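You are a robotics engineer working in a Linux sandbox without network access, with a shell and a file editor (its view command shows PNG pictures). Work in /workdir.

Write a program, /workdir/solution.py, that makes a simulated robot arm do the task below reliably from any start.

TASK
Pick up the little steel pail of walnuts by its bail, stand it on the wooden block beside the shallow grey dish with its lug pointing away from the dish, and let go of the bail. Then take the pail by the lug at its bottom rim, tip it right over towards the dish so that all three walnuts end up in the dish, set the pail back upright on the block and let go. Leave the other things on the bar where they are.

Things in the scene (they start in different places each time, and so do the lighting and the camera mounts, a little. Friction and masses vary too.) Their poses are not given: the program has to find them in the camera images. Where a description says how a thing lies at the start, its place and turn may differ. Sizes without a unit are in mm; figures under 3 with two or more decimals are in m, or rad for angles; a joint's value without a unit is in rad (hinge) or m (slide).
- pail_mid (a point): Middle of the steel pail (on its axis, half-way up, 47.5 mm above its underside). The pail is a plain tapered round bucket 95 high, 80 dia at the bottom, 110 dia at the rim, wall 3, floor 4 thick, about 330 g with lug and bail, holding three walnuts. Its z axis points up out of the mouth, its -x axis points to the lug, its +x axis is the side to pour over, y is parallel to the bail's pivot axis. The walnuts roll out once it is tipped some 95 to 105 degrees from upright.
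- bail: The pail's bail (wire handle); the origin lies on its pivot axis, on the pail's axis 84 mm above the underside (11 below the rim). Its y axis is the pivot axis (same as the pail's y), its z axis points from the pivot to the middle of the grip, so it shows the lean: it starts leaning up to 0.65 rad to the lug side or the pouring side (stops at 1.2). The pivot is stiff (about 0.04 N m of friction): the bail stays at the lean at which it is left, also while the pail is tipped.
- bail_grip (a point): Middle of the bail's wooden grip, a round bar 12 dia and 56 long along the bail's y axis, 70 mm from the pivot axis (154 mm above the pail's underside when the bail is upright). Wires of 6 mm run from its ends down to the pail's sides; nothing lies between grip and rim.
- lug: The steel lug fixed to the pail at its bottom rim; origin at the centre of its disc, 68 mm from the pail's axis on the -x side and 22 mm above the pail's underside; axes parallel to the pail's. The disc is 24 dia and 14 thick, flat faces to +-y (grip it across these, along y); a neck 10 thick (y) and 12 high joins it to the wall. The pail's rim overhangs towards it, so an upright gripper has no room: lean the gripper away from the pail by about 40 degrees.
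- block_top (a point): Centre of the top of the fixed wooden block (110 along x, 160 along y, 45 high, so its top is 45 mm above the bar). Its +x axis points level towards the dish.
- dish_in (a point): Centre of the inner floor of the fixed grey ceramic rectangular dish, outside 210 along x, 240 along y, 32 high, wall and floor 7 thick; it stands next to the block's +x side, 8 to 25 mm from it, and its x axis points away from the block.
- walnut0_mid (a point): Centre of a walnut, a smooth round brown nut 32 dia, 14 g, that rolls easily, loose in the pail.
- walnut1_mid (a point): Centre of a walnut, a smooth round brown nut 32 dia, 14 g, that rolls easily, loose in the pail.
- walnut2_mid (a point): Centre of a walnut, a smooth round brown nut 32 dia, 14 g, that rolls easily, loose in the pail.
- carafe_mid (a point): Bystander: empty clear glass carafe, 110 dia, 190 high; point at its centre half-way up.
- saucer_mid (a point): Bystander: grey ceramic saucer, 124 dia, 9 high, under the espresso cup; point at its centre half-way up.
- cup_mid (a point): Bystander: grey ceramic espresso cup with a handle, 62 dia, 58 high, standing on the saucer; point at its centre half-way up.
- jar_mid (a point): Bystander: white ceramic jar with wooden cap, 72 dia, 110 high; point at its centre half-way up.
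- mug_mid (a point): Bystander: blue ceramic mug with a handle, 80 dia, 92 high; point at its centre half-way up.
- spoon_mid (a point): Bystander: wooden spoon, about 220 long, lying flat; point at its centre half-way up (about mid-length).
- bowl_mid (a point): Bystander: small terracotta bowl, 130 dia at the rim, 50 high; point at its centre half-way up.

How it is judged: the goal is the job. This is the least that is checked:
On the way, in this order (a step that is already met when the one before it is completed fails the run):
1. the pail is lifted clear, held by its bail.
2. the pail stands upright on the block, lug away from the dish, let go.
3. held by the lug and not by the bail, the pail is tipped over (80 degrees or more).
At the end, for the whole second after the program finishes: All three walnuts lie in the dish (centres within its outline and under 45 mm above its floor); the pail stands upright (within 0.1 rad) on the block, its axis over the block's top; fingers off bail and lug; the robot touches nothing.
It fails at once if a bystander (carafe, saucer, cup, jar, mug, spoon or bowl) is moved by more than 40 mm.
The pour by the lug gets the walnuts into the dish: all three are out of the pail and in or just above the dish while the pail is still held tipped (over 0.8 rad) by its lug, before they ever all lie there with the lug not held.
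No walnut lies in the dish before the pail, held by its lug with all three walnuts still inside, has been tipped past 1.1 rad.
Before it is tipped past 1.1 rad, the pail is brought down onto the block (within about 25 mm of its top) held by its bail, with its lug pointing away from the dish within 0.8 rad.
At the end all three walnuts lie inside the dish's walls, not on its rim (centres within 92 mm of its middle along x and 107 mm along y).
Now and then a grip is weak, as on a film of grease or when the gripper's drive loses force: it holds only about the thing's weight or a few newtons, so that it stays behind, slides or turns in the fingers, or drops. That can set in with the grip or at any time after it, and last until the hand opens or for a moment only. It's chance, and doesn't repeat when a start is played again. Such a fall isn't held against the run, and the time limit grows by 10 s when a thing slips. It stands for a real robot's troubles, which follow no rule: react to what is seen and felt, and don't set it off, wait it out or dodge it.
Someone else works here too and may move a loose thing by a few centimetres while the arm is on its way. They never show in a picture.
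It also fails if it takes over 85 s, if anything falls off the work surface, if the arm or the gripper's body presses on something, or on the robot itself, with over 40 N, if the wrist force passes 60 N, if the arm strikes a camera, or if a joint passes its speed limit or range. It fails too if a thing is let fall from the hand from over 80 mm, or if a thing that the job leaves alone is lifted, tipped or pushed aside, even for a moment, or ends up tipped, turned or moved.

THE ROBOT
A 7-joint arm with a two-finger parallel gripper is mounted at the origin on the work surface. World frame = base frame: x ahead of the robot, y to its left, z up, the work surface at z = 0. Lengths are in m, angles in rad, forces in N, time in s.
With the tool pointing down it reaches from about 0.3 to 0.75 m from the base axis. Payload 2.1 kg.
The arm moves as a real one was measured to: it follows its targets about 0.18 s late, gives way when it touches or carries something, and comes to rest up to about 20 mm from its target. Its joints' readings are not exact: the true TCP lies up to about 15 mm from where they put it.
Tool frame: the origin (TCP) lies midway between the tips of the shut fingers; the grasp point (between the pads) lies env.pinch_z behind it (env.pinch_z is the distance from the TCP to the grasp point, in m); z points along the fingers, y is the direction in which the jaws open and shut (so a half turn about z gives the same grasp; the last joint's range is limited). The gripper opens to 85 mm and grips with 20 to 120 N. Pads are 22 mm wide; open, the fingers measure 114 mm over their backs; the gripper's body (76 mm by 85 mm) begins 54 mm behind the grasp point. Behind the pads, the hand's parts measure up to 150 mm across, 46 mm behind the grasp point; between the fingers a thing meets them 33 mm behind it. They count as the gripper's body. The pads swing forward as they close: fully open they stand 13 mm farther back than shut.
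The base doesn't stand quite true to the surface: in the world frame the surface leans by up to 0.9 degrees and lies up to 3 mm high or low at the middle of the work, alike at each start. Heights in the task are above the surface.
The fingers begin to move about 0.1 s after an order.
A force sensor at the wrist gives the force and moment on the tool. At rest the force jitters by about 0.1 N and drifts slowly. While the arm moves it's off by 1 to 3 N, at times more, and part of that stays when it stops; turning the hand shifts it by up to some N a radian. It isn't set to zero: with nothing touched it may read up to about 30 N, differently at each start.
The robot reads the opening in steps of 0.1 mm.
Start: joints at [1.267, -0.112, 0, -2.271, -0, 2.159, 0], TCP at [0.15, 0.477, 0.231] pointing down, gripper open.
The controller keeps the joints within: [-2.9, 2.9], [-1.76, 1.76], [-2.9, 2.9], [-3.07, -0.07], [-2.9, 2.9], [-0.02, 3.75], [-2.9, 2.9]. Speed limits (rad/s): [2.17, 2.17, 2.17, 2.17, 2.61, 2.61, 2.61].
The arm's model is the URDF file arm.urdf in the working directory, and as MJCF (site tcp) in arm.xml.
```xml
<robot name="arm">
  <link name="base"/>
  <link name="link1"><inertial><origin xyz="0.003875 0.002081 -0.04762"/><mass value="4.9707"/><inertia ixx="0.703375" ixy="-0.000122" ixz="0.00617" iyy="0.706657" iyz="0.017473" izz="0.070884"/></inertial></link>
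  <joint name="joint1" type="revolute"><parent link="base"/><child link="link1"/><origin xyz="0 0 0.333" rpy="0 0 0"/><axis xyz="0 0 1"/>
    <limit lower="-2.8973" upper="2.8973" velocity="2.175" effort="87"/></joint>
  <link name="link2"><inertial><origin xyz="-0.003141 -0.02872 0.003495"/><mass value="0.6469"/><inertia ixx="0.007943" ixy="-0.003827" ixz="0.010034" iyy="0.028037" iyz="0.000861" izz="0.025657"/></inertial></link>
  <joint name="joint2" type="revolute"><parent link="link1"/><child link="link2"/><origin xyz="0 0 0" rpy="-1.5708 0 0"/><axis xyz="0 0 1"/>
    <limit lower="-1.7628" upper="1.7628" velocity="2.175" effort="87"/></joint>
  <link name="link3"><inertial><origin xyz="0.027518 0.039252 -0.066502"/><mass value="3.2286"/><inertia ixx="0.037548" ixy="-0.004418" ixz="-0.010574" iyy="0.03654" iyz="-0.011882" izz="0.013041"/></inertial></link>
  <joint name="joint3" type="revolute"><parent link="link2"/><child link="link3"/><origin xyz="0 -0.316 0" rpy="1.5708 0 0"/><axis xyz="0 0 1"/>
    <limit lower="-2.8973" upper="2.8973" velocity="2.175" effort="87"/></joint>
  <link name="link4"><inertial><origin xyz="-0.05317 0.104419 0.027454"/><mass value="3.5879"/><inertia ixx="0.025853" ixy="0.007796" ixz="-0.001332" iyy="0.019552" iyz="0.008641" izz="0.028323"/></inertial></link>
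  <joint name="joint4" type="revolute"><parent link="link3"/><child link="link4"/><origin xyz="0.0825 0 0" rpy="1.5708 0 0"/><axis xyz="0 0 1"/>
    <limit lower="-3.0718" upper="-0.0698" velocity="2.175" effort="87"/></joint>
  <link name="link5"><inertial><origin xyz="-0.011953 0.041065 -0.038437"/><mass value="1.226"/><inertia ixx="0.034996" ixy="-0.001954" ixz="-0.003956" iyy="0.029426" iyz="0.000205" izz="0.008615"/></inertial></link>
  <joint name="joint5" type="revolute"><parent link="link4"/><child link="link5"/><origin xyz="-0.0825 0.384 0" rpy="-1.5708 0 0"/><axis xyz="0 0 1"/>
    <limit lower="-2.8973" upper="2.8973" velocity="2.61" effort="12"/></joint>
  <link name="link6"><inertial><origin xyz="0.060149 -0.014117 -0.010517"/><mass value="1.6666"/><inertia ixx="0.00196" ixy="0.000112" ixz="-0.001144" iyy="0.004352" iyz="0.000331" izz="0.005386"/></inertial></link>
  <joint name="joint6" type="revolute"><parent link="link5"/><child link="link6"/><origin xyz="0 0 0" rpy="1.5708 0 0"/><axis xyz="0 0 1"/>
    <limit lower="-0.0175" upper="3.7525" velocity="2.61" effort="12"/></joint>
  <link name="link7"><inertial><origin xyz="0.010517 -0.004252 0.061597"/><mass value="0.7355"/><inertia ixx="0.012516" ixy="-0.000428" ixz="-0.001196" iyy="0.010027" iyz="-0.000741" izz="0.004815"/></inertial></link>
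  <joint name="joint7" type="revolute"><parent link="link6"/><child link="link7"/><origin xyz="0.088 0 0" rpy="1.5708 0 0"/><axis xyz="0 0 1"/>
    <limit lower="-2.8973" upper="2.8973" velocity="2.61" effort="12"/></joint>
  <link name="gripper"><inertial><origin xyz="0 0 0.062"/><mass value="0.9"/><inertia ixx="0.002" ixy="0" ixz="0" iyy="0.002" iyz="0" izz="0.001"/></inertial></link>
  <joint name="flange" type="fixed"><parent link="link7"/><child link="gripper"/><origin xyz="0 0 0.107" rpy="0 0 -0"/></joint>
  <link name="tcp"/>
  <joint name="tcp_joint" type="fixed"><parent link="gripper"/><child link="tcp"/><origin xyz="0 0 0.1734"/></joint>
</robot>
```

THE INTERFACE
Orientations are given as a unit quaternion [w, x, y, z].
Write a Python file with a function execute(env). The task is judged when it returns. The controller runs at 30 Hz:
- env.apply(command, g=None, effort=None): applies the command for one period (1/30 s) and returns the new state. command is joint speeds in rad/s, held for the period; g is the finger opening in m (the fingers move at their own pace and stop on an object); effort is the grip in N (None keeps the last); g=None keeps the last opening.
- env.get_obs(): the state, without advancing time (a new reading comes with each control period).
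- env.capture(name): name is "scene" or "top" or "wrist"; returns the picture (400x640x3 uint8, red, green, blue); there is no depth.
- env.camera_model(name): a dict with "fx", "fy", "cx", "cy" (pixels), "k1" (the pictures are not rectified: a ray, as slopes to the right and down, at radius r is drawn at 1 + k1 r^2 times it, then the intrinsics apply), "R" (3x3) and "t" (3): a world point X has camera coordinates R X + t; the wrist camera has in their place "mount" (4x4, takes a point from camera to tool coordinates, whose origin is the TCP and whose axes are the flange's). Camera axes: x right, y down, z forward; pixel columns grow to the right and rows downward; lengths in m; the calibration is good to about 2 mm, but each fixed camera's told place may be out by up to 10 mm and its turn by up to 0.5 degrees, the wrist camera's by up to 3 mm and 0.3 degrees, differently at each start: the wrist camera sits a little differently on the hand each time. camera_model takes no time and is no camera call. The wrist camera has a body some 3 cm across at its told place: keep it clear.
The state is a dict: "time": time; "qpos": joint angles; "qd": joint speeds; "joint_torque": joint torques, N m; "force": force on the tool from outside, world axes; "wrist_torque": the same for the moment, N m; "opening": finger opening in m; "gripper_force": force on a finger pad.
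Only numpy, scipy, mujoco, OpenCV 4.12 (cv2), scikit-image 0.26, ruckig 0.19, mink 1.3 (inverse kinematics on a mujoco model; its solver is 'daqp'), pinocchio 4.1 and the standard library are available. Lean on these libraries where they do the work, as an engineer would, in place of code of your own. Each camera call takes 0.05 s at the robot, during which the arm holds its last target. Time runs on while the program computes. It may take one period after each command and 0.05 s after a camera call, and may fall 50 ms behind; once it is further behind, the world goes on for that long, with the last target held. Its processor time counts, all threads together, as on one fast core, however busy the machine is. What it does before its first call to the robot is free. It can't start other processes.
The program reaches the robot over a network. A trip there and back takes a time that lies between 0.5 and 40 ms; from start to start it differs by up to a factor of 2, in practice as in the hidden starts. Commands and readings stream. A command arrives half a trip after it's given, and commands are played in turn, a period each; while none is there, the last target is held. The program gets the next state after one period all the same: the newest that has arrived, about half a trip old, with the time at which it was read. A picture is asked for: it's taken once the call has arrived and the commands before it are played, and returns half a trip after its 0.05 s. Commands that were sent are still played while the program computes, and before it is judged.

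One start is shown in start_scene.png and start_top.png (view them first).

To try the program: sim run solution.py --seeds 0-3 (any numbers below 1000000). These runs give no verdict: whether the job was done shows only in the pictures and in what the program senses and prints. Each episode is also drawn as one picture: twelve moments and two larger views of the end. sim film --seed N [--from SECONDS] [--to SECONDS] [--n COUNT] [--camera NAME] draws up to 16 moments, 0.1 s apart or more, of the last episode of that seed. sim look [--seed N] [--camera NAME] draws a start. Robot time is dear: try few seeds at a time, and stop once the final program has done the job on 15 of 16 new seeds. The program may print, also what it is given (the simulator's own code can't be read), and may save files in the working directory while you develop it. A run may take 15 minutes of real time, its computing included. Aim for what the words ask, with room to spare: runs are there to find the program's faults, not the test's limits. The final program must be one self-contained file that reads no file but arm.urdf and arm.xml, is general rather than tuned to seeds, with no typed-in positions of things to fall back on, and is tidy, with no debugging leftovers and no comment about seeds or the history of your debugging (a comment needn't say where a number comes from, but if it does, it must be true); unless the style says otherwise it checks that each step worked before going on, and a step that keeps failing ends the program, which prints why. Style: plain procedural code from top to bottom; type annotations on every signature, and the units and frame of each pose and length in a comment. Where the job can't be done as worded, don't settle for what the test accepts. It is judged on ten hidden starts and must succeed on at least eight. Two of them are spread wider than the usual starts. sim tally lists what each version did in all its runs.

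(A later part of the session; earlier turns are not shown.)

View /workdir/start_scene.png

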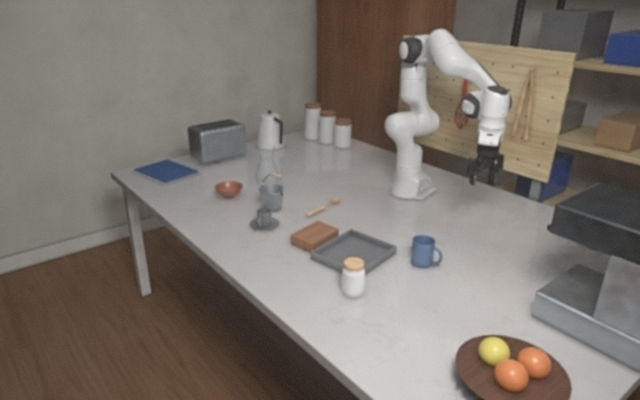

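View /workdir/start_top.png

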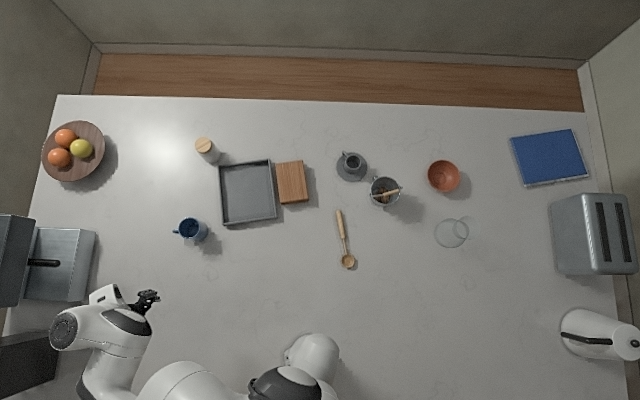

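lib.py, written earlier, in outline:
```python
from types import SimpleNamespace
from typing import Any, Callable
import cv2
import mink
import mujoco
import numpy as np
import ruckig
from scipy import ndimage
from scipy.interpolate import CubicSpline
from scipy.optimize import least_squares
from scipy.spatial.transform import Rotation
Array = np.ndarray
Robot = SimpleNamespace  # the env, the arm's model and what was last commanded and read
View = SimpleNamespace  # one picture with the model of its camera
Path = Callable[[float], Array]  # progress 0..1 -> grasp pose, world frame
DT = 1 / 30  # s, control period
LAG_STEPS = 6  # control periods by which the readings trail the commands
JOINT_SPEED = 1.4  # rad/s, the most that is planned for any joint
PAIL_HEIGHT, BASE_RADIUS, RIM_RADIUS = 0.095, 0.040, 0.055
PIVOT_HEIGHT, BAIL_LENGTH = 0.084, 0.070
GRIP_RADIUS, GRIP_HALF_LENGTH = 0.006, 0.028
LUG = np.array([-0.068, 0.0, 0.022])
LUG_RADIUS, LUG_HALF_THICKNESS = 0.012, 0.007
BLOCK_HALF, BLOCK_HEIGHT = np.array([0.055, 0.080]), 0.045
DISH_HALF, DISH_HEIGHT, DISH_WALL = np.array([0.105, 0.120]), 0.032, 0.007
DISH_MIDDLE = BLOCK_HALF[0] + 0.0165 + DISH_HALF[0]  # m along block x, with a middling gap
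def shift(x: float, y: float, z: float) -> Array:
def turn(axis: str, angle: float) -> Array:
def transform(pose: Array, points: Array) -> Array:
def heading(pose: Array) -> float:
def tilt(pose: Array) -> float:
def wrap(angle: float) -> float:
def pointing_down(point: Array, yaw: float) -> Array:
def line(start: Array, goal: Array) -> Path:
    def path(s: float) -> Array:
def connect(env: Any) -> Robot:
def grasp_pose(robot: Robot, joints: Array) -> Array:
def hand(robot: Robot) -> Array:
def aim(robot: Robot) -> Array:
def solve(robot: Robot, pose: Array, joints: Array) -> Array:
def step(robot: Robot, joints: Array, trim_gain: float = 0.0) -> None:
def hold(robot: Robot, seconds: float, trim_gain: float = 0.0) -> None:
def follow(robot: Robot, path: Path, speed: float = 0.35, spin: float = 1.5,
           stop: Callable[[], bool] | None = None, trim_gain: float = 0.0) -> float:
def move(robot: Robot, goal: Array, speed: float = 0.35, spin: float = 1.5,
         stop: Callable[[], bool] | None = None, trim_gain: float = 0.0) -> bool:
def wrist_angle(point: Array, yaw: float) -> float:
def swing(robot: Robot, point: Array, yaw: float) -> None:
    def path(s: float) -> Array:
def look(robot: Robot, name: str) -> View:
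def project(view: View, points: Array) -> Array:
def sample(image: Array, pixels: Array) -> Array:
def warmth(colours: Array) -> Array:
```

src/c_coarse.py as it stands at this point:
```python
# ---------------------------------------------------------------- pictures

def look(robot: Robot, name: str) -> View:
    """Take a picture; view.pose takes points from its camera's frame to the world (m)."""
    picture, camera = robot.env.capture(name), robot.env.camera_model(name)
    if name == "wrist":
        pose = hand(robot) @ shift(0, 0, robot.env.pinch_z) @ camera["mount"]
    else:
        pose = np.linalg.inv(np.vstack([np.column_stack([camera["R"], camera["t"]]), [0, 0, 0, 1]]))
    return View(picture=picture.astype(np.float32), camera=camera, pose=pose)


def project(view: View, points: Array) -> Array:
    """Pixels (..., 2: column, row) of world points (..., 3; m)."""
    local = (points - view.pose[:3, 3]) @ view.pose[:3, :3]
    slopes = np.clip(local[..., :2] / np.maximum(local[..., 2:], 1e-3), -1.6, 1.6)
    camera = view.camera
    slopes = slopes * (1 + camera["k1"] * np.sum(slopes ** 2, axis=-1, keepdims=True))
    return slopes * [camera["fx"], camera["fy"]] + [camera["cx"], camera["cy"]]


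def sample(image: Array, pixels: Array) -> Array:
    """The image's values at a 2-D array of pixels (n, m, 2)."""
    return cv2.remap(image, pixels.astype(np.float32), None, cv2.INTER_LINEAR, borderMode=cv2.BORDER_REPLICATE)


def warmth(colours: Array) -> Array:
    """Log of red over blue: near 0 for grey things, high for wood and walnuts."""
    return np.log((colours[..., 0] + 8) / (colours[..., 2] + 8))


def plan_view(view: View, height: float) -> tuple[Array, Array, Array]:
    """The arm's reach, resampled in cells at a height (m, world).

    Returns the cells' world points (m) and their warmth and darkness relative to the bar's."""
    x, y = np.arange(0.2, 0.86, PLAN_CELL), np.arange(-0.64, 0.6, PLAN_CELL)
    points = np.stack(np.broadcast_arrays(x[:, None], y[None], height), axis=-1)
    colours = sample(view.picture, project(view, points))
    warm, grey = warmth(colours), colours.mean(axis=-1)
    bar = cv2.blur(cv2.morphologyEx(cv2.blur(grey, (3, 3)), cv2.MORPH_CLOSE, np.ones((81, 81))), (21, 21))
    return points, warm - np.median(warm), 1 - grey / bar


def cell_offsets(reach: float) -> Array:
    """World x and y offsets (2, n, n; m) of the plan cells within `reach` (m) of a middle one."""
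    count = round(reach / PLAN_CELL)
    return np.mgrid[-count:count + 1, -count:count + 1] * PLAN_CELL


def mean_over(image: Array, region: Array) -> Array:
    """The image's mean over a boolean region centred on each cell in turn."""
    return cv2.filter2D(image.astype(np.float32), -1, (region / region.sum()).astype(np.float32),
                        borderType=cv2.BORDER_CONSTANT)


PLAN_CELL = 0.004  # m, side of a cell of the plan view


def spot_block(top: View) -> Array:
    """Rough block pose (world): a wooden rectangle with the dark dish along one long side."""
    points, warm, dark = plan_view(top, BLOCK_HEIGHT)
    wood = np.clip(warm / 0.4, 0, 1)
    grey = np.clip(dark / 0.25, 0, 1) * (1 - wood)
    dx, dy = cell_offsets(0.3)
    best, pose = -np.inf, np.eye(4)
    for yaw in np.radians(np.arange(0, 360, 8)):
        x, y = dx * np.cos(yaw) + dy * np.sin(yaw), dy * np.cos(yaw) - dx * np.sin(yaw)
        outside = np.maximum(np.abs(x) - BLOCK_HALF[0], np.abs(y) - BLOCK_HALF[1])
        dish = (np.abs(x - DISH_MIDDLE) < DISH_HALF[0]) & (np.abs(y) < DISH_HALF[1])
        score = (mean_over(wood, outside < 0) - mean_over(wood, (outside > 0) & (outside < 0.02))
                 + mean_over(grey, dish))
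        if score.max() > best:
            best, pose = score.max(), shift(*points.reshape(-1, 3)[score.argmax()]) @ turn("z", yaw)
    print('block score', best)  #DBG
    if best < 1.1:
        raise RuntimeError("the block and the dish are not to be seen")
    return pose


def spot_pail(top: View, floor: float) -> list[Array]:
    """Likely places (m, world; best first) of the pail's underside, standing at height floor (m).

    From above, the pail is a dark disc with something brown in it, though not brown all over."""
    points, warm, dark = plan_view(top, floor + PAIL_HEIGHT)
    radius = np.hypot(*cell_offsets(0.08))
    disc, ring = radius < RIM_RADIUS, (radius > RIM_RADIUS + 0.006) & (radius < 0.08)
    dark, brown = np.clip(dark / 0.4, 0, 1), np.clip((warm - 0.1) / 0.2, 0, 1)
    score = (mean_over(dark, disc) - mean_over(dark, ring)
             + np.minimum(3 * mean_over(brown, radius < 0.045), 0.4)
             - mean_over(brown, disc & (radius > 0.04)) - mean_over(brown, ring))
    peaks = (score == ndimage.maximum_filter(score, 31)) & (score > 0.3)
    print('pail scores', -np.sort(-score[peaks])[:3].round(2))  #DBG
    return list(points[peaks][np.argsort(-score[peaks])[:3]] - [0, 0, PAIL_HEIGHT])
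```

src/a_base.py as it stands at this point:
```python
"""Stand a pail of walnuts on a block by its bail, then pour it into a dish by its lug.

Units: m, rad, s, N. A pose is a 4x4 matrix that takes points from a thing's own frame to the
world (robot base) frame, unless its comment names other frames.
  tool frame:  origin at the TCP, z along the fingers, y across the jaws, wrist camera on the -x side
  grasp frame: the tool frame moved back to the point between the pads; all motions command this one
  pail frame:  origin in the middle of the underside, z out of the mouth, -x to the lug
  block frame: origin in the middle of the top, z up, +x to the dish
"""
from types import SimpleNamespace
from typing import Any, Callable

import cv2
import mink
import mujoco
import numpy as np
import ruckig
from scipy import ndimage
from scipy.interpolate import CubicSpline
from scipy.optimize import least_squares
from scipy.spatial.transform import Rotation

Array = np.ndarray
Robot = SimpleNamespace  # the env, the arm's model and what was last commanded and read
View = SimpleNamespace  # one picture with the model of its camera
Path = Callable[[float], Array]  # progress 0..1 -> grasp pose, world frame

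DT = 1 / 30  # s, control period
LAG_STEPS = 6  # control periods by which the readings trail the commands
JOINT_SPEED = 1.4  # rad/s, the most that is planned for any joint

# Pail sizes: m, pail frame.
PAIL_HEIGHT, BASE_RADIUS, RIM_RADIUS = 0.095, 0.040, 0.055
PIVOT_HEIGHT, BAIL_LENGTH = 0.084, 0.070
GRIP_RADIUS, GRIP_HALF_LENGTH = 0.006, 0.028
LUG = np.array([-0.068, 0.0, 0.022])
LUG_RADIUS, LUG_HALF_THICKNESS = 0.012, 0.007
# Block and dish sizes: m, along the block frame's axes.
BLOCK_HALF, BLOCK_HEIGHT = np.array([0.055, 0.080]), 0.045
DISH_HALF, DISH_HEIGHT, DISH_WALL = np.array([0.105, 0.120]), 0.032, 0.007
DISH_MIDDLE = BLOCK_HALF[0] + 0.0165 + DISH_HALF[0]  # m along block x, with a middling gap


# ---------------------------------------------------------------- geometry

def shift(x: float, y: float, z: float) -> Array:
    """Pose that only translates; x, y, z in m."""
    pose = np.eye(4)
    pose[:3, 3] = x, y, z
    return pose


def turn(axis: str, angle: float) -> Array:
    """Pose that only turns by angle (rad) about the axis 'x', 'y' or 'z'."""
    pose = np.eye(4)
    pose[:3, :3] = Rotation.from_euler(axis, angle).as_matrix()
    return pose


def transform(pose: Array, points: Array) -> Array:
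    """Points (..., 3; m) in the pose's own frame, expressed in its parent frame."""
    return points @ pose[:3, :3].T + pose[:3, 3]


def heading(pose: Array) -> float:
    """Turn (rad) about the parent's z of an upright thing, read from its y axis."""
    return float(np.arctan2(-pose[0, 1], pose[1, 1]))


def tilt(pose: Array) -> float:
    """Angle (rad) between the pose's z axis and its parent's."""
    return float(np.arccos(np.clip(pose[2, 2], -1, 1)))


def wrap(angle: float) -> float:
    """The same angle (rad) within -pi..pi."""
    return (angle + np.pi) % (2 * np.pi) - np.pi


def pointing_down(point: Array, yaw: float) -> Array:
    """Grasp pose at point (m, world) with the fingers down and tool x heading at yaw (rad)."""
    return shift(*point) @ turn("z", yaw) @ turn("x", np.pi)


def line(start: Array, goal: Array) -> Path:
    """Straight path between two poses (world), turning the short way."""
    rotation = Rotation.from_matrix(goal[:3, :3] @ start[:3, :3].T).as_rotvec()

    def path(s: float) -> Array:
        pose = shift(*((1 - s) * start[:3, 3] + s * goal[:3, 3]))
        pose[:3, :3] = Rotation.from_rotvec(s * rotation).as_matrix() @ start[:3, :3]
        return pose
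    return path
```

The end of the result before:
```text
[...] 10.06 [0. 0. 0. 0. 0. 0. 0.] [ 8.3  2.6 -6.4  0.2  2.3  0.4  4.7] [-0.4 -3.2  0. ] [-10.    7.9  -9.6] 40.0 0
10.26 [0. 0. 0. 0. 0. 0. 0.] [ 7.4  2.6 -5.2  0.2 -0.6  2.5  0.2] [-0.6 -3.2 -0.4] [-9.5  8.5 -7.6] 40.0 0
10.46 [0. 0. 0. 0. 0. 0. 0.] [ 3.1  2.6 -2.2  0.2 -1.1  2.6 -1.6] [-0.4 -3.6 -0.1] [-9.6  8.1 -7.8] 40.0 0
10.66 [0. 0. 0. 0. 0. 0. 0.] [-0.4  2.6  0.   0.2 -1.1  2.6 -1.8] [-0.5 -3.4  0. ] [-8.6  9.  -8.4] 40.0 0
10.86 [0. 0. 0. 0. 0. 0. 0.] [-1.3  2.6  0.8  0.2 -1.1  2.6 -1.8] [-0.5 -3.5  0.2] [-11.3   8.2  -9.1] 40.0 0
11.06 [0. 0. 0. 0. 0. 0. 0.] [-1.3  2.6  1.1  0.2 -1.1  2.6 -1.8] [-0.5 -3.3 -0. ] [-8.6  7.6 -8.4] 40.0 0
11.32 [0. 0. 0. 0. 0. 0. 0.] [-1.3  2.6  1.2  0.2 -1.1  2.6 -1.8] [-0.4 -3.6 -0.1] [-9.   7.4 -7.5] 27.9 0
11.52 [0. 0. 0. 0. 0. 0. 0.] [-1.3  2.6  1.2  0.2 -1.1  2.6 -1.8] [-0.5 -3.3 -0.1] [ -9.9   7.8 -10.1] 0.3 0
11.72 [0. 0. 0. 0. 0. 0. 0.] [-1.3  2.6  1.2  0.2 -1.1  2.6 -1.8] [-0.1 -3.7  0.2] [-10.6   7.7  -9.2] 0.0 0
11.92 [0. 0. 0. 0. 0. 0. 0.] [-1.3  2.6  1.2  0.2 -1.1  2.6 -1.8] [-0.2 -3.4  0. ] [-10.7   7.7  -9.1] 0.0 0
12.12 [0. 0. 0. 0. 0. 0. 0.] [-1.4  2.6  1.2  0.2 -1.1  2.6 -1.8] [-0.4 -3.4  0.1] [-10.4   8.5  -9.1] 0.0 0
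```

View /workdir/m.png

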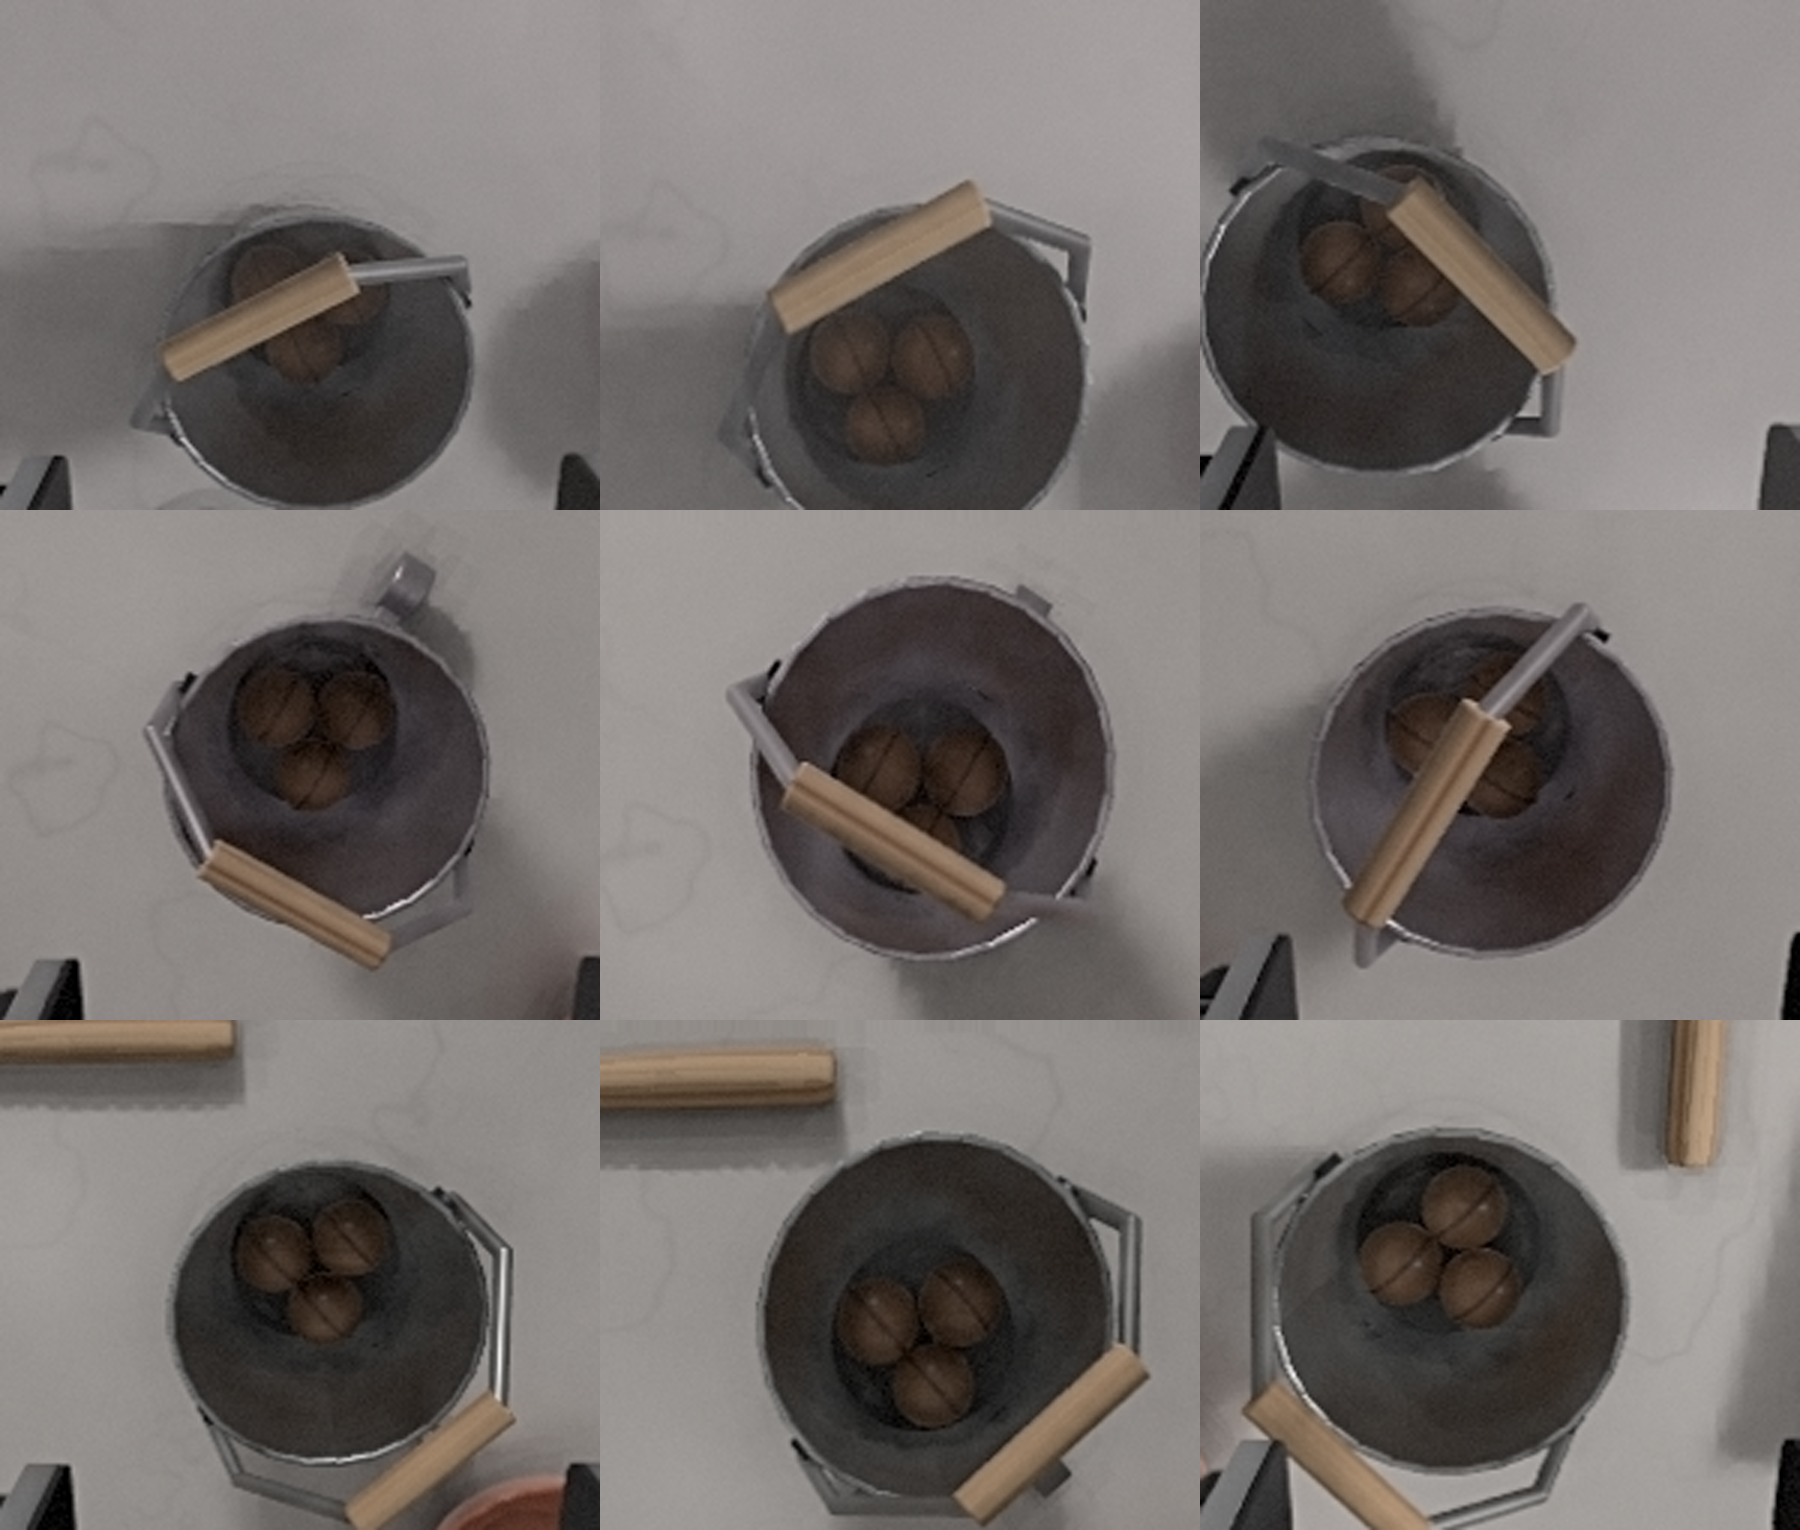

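```bash
cd /workdir; python - <<'E'
s=open('src/c_coarse.py').read()
a=s.index('def look'); b=s.index('def project')
s=s[:a]+'''def look(robot: Robot, name: str) -> View:
    """Take a picture; view.pose is its camera's pose (world), view.clear is 0 where fingers hide it."""
    view = View(picture=robot.env.capture(name).astype(np.float32), camera=robot.env.camera_model(name))
    view.clear = np.ones(view.picture.shape[:2], np.float32)
    robot.state = robot.env.get_obs()
    if name == "wrist":
        tool = hand(robot) @ shift(0, 0, robot.env.pinch_z)
        view.pose = tool @ view.camera["mount"]
        opening = robot.state["opening"]
        tip = np.array([-0.013, opening / 2 - 0.001, -0.013 * (opening / FULLY_OPEN) ** 2])  # m, tool frame
        (left, row), (right, _) = project(view, transform(tool, tip * [[1, 1, 1], [1, -1, 1]])).astype(int)
        palm = int(project(view, transform(tool, np.array([-0.02, 0, -0.07])))[1])
        view.clear[row:, :left] = view.clear[row:, right:] = view.clear[palm:] = 0
    else:
        view.pose = np.linalg.inv(np.vstack([np.column_stack([view.camera["R"], view.camera["t"]]), [0, 0, 0, 1]]))
    VIEWS.append(view); view.name = name; view.time = robot.state['time']; view.fits = []  #DBG
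    return view


VIEWS = []  #DBG
'''+s[b:]
open('src/c_coarse.py','w').write(s)
s=open('src/a_base.py').read()
s=s.replace("import least_squares","import differential_evolution").replace("\n# Pail sizes","FULLY_OPEN = 0.085  # m, finger opening\n\n# Pail sizes")
s=s.replace("RIM_RADIUS = 0.095, 0.040, 0.055","RIM_RADIUS, PAIL_WALL = 0.095, 0.040, 0.055, 0.003")
open('src/a_base.py','w').write(s)
E
cat > src/d_fit.py <<'E'
# ---------------------------------------------------------------- fitting outlines to pictures

# An outline has one row per edge point: place (m), tangent and inward direction (3 columns each),
# the kind of edge, and a weight that is 0 where the thing hides the point from the camera.
DARK_INSIDE, WOOD_INSIDE, ANY_EDGE = range(3)
X_AXIS, Y_AXIS, Z_AXIS = np.eye(3)


def edges(pose: Array, points: Array, tangents: Array, inwards: Array, kind: int, weight: Array | float) -> Array:
    """Outline rows (world) for edge points (n, 3; m) given in the frame of `pose`."""
    rows = np.empty((len(points), 11))
    rows[:, 0:3] = transform(pose, points)
    rows[:, 3:6], rows[:, 6:9] = tangents @ pose[:3, :3].T, inwards @ pose[:3, :3].T
    rows[:, 9], rows[:, 10] = kind, weight
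    return rows


def block_outline(block: Array, eye: Array) -> Array:
    """Silhouette of the block (pose, world) seen from eye (m, world)."""
    eye = transform(np.linalg.inv(block), eye)
    rows = []
    for outward in (X_AXIS, Y_AXIS, -X_AXIS, -Y_AXIS):
        along = np.cross(Z_AXIS, outward)
        points = (outward + np.linspace(-0.85, 0.85, 14)[:, None] * along) * [*BLOCK_HALF, 0]
        side_shows = (eye - points[0]) @ outward > 0
        rows.append(edges(block, points, along, -outward, WOOD_INSIDE, not side_shows))
        rows.append(edges(block, points - BLOCK_HEIGHT * Z_AXIS, along, -outward, WOOD_INSIDE, side_shows))
    return np.vstack(rows)


def body_outline(pail: Array, eye: Array) -> Array:
    """Rim, base and sides of the pail (pose, world) seen from eye (m, world)."""
    eye = transform(np.linalg.inv(pail), eye)
    angles = np.linspace(0, 2 * np.pi, 40, endpoint=False)[:, None]
    outward = np.cos(angles) * X_AXIS + np.sin(angles) * Y_AXIS
    along = np.cos(angles) * Y_AXIS - np.sin(angles) * X_AXIS
    cone = BASE_RADIUS + (RIM_RADIUS - BASE_RADIUS) * eye[2] / PAIL_HEIGHT  # m, the wall's radius at eye height
    facing, above, top = outward @ eye > cone, eye[2] > PAIL_HEIGHT, PAIL_HEIGHT * Z_AXIS
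    rows = [edges(pail, outward * (RIM_RADIUS - PAIL_WALL) + top, along, -outward, DARK_INSIDE, above),
            edges(pail, outward * RIM_RADIUS + top, along, -outward, ANY_EDGE, 0.5 * (facing | above)),
            edges(pail, outward * BASE_RADIUS, along, -outward, ANY_EDGE, 0.7 * facing)]
    ratio = cone / np.hypot(eye[0], eye[1])
    for side in (-1, 1):
        angle = np.arctan2(eye[1], eye[0]) + side * np.arccos(np.clip(ratio, -1, 1))
        outward = np.array([np.cos(angle), np.sin(angle), 0])
        slant = outward * (RIM_RADIUS - BASE_RADIUS) + top
        points = outward * BASE_RADIUS + np.linspace(0.1, 0.8, 8)[:, None] * slant
        rows.append(edges(pail, points, slant / PAIL_HEIGHT, -outward, ANY_EDGE, 0.7 * (ratio < 0.9)))
    return np.vstack(rows)


def facing_eye(pose: Array, eye: Array) -> Array:
    """The pose (world) turned about its y axis until its z axis is nearest to eye (m, world)."""
    eye = transform(np.linalg.inv(pose), eye)
    return pose @ turn("y", np.arctan2(eye[0], eye[2]))


def grip_pose(pail: Array, lean: float) -> Array:
    """Pose (world) of the wooden grip when the bail leans by `lean` (rad) to the pail's +x."""
    return pail @ shift(0, 0, PIVOT_HEIGHT) @ turn("y", lean) @ shift(0, 0, BAIL_LENGTH)


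def grip_outline(grip: Array, eye: Array) -> Array:
    """Sides and ends of the wooden grip (pose, world) seen from eye (m, world)."""
    grip = facing_eye(grip, eye)
    eye = transform(np.linalg.inv(grip), eye)
    rows = []
    for side in (-1, 1):
        points = side * GRIP_RADIUS * X_AXIS + np.linspace(-0.9, 0.9, 12)[:, None] * GRIP_HALF_LENGTH * Y_AXIS
        rows.append(edges(grip, points, Y_AXIS, -side * X_AXIS, WOOD_INSIDE, 1.0))
        face_shows = side * eye[1] > GRIP_HALF_LENGTH
        points = side * GRIP_HALF_LENGTH * Y_AXIS + GRIP_RADIUS * np.array([-Z_AXIS, Z_AXIS])
        rows.append(edges(grip, points, X_AXIS, -side * Y_AXIS, WOOD_INSIDE, np.array([face_shows, not face_shows]) * 3))
    return np.vstack(rows)


def lug_outline(pail: Array, eye: Array) -> Array:
    """Edges of the lug's disc on the pail (pose, world) seen from eye (m, world)."""
    lug = facing_eye(pail @ shift(*LUG), eye)
    angles = np.linspace(-0.9, 0.9, 8)[:, None]
    outward = np.cos(angles) * Z_AXIS + np.sin(angles) * X_AXIS
    rows = []
    for side in (-1, 1):
        points = LUG_RADIUS * outward + side * LUG_HALF_THICKNESS * Y_AXIS
        rows.append(edges(lug, points, np.cross(outward, Y_AXIS), -side * Y_AXIS, ANY_EDGE, 1.0))
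        points = side * LUG_RADIUS * X_AXIS + np.linspace(-0.6, 0.6, 4)[:, None] * LUG_HALF_THICKNESS * Y_AXIS
        away_from_neck = side * lug[:3, 0] @ pail[:3, 0] < 0.5
        rows.append(edges(lug, points, Y_AXIS, -side * X_AXIS, ANY_EDGE, 1.5 * away_from_neck))
    outline = np.vstack(rows)
    rays = transform(np.linalg.inv(pail), np.linspace(outline[:, :3], eye, 40))
    wall = BASE_RADIUS + (RIM_RADIUS - BASE_RADIUS) * rays[..., 2] / PAIL_HEIGHT + 0.002  # m
    inside = (np.hypot(rays[..., 0], rays[..., 1]) < wall) & (rays[..., 2] > 0) & (rays[..., 2] < PAIL_HEIGHT + 0.008)
    outline[inside.any(axis=0), 10] = 0
    return outline


def pail_outline(pail: Array, lean: float, eye: Array) -> Array:
    """The whole pail (pose, world; bail lean in rad) seen from eye (m, world)."""
    return np.vstack([body_outline(pail, eye), grip_outline(grip_pose(pail, lean), eye), lug_outline(pail, eye)])


def woodiness(colours: Array) -> Array:
    """Near 1 for bright wood, less for the dark walnuts, near 0 for grey things."""
    return (colours[..., 0] - colours[..., 2]) / (0.25 * colours[..., 0] + 30)


def edge_profiles(view: View, outline: Array, reach: int) -> tuple[Array, Array, Array]:
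    """Each edge point's pixel, its inward normal, and the edge strength (0..1) +-reach pixels along it."""
    pixels = project(view, outline[:, :3])
    normals = (project(view, outline[:, :3] + 1e-4 * outline[:, 3:6]) - pixels)[:, ::-1] * [1, -1]
    inward = project(view, outline[:, :3] + 1e-4 * outline[:, 6:9]) - pixels
    normals /= np.copysign(np.linalg.norm(normals, axis=1) + 1e-12, np.sum(normals * inward, axis=1))[:, None]
    probes = pixels[:, None] + np.arange(-reach, reach + 1)[:, None] * normals[:, None]
    colours = sample(cv2.GaussianBlur(view.picture, (3, 3), 0.7), probes)
    darker = -np.gradient(np.log(colours.mean(axis=-1) + 20), axis=1) / 0.15
    woodier = np.gradient(woodiness(colours), axis=1) / 0.2
    strength = np.choose(outline[:, 9:10].astype(int), [darker, woodier, np.hypot(1.5 * darker, woodier)])
    shown = (sample(view.clear, probes) > 0.99) & np.all((probes > 1) & (probes < np.array(view.clear.shape[::-1]) - 2), -1)
    return pixels, normals, np.where(shown, np.tanh(np.maximum(strength, 0)), np.nan)


def fit_outline(views: list[View], outline: Callable[[Array, Array], Array], guess: Array, span: Array,
                blur: float) -> tuple[Array, float]:
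    """Values within guess +- span that lay outline(values, eye) on the pictures' edges, blurred by
    `blur` pixels. Also returns the mean edge strength (0..1) under the outline."""
    reach = 60  # pixels
    slopes, profiles, weights = [], [], []
    for view in views:
        eye = view.pose[:3, 3]
        rows = outline(guess, eye)
        pixels, normals, strength = edge_profiles(view, rows, reach)
        moved = np.array([project(view, outline(guess + nudge, eye)[:, :3]) for nudge in np.diag(span) * 0.01])
        used = (rows[:, 10] > 0) & np.isfinite(strength[:, reach])
        slopes.append(np.sum((moved - pixels) * normals, axis=-1).T[used] / 0.01)
        profiles.append(np.nan_to_num(strength[used]))
        weights.append(rows[used, 10])
    slope, sharp, weight = np.vstack(slopes), np.vstack(profiles), np.concatenate(weights)
    if len(weight) < 5:
        return guess, 0.0
    smooth = ndimage.gaussian_filter1d(sharp, blur, axis=1)

    def cost(steps: Array, profile: Array) -> Array:
        where = np.clip(slope @ steps + reach, 0, 2 * reach - 1e-3)
        below, above = (np.take_along_axis(profile, where.astype(int) + k, axis=1) for k in (0, 1))
        return 0.01 * np.mean(steps ** 2, axis=0) - weight @ (below + (above - below) * (where % 1)) / weight.sum()

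    best = differential_evolution(cost, [(-1, 1)] * len(guess), (smooth,), x0=np.zeros(len(guess)), maxiter=35,
                                  popsize=12, tol=2e-3, polish=False, vectorized=True, updating="deferred", seed=0).x
    for view in views: view.fits = [outline(guess + best * span, view.pose[:3, 3])]  #DBG
    return guess + best * span, float(-cost(best[:, None], sharp)[0])


def upright(values: Array) -> Array:
    """Pose (world) of an upright thing from x, y, z (m) and yaw (rad)."""
    return shift(*values[:3]) @ turn("z", values[3])


def fit_block(view: View, block: Array) -> tuple[Array, float]:
    """Refine a rough block pose (world); also returns the quality of the fit (0..1)."""
    values = np.array([*block[:3, 3], heading(block)])
    for scale, blur in ((1.0, 4.0), (0.4, 2.0), (0.15, 0.8)):
        values, quality = fit_outline([view], lambda v, eye: block_outline(upright(v), eye), values,
                                      scale * np.array([0.035, 0.035, 0.02, 0.15]), blur)
    return upright(values), quality


def fit_pail(views: list[View], pail: Array, lean: float) -> tuple[Array, float, float]:
    """Refine a standing pail's pose (world) and bail lean (rad); also returns the fit's quality (0..1)."""
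    values = np.array([*pail[:3, 3], heading(pail), lean])
    for scale, blur in ((1.0, 2.5), (0.35, 0.8)):
        values, quality = fit_outline(views, lambda v, eye: pail_outline(upright(v), v[4], eye), values,
                                      scale * np.array([0.01, 0.01, 0.015, 0.15, 0.2]), blur)
    print('   fit_pail', values.round(4), round(quality, 2))  #DBG
    return upright(values), float(values[4]), quality


def search_pail(view: View, near: Array) -> tuple[Array, float, float]:
    """Find a pail standing within 80 mm of `near` (m, world); returns as fit_pail does.

    The pose may be out by a half turn, with the lean's sign reversed."""
    grid = np.mgrid[-0.08:0.081:0.003, -0.08:0.081:0.003, 0:1].reshape(3, -1).T + near
    angles = np.linspace(0, 2 * np.pi, 32, endpoint=False)[:, None]
    circle = np.cos(angles) * X_AXIS + np.sin(angles) * Y_AXIS
    grey = np.where(view.clear > 0, np.log(cv2.blur(view.picture[..., 1], (3, 3)) + 20), np.nan)
    inner, outer = (sample(grey, project(view, grid[:, None] + radius * circle + PAIL_HEIGHT * Z_AXIS))
                    for radius in (RIM_RADIUS - 0.007, RIM_RADIUS + 0.001))
    place = grid[np.nansum(np.tanh((outer - inner) / 0.2), axis=1).argmax()]
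    place, _ = fit_outline([view], lambda v, eye: body_outline(shift(*v), eye), place, np.array([0.01, 0.01, 0.02]), 1.5)

    yaws, leans = np.mgrid[0:np.pi:0.06, -1.25:1.26:0.05].reshape(2, -1, 1, 1)
    across, along = np.cos(yaws) * X_AXIS + np.sin(yaws) * Y_AXIS, np.cos(yaws) * Y_AXIS - np.sin(yaws) * X_AXIS
    bar = (place + (PIVOT_HEIGHT + BAIL_LENGTH * np.cos(leans)) * Z_AXIS + BAIL_LENGTH * np.sin(leans) * across
           + np.linspace(-0.9, 0.9, 9)[:, None] * GRIP_HALF_LENGTH * along)
    wood = cv2.blur(view.picture[..., 0] + view.picture[..., 1] - 2 * view.picture[..., 2], (5, 5))
    left, middle, right = (sample(wood, project(view, bar + k * 1.8 * GRIP_RADIUS * across)) for k in (-1, 0, 1))
    best = np.sum(middle - 0.35 * (left + right), axis=1).argmax()
    return fit_pail([view], shift(*place) @ turn("z", yaws.flat[best]), leans.flat[best])


def lug_evidence(view: View, pail: Array) -> float:
    """Edge strength (0..1) where the lug of a pail at this pose (world) would show."""
    return fit_outline([view], lambda v, eye: lug_outline(pail @ shift(v[0], v[1], 0), eye), np.zeros(2),
                       np.array([0.003, 0.004]), 0.8)[1]


E
cat src/[abcd]_*.py > lib.py
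cat > viz.py <<'E'
from lib import *
def draw(v,z=1.5):
    im=cv2.resize(np.clip(v.picture.astype('f4')*1.3,0,255).astype('u1'),None,fx=z,fy=z,interpolation=cv2.INTER_CUBIC)[...,::-1].copy()
    for o in getattr(v,'fits',[]):
        o=o[o[:,10]>0]
        for p,k in zip(project(v,o[:,:3]),o[:,9]): cv2.circle(im,tuple((((p+.5)*z-.5)*16).astype(int).tolist()),16,[(0,255,0),(255,0,0),(0,255,255)][int(k)],-1,cv2.LINE_AA,4)
    cv2.putText(im,f"{getattr(v,'time',0):.1f}",(5,20),0,.7,(0,0,255),2)
    return im
def sheet(I,n,f='m.png'):
    I=I+[I[0]*0]*(-len(I)%n); cv2.imwrite(f,np.vstack([np.hstack(I[i:i+n]) for i in range(0,len(I),n)]))
if __name__=='__main__':
    import sys,pickle
    V=pickle.load(open(sys.argv[1],'rb'))[0]
    if len(sys.argv)>2: V=[V[int(i)] for i in sys.argv[2].split(',')]
    print([(i,v.name,round(v.time,1)) for i,v in enumerate(V)])
    sheet([draw(v,1.5 if len(V)<=6 else 1 if len(V)<=12 else .75) for v in V],2 if len(V)<=6 else 3 if len(V)<=12 else 4)
E
cat > t2.py <<'E'
from viz import *
import pickle,time
np.set_printoptions(suppress=True)
I=[]
for s in (1,3,6,7):
    V,b,p,log=pickle.load(open(f'data/w_{s}.pkl','rb'))
    for v in V:
        v.clear=np.ones((400,640),'f4'); v.clear[248:,:262]=0; v.clear[248:,420:]=0
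    t=time.process_time();B,q=fit_block(V[2],b); print(s,b[:3,3],B[:3,3].round(4),heading(B),q,time.process_time()-t,p)
    for i in (3,4,5):
        t=time.process_time();P,l,q=search_pail(V[i],p); f=V[i].fits; print(time.process_time()-t,lug_evidence(V[i],P),lug_evidence(V[i],P@turn('z',np.pi))); V[i].fits=f
    I+=[draw(V[i],1.5)[:470,280:720] for i in (2,3,4,5)]
sheet(I,4)
E
python t2.py
```

View /workdir/m.png

```text
1 [0.572 0.168 0.045] [0.5928 0.1499 0.044 ] 1.8098132021730342 0.4916785329580307 0.03501701299999993 [ 0.444 -0.412  0.   ]
   fit_pail [ 0.4617 -0.4529  0.0022  2.3056  0.6493] 0.52
0.06127080400000007 0.0 0.019609246815078352
   fit_pail [ 0.4601 -0.4499  0.0055  2.2887  0.6255] 0.53
0.059978292999999905 0.0 0.03001184339994486
   fit_pail [ 0.4624 -0.4491  0.0058  2.2919  0.6193] 0.56
0.06194201399999999 0.0 0.022136243480661903
3 [0.548 0.008 0.045] [0.5586 0.0116 0.0442] 1.601497233235876 0.4832210051915991 0.03283718300000005 [ 0.456 -0.4    0.   ]
   fit_pail [ 0.4625 -0.4044  0.0076  2.9505  0.5251] 0.63
0.058531402999999926 0.0 0.022955203904759875
   fit_pail [ 0.4635 -0.4052  0.0045  2.9157  0.5322] 0.63
0.05989020300000014 0.0 0.03130736087660557
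   fit_pail [ 0.4622 -0.4037  0.0059  2.9158  0.5507] 0.58
0.06055002300000001 0.0 0.021729399364570624
6 [0.56  0.048 0.045] [0.5755 0.045  0.0453] 1.4639794964361055 0.5513225405343941 0.031215672000000083 [ 0.504 -0.32   0.   ]
   fit_pail [ 0.5125 -0.3244  0.0073  0.9736 -0.3251] 0.59
0.055138852000000016 0.0 0.5726803971285169
   fit_pail [ 0.5134 -0.3248  0.0044  0.974  -0.3134] 0.54
0.05416880099999988 0.04054203635659927 0.0
   fit_pail [ 0.511  -0.3222  0.0077  0.979  -0.312 ] 0.48
0.05842068300000003 0.031111052392938245 0.0
7 [ 0.58  -0.016  0.045] [ 0.5931 -0.0216  0.0458] 1.3788743872264893 0.5226182208529541 0.033748932999999814 [ 0.56  -0.244  0.   ]
   fit_pail [ 0.57   -0.2597  0.0062  2.2747 -0.5817] 0.69
0.055386101000000076 0.0 0.06829122413331071
   fit_pail [ 0.5709 -0.2612  0.0071  2.285  -0.5429] 0.6
0.0561920709999999 0.9498244078135467 0.22432931257432273
   fit_pail [ 0.5701 -0.2588  0.0062  2.2917 -0.5814] 0.72
0.05762650199999997 0.0 0.14338094808162904
```

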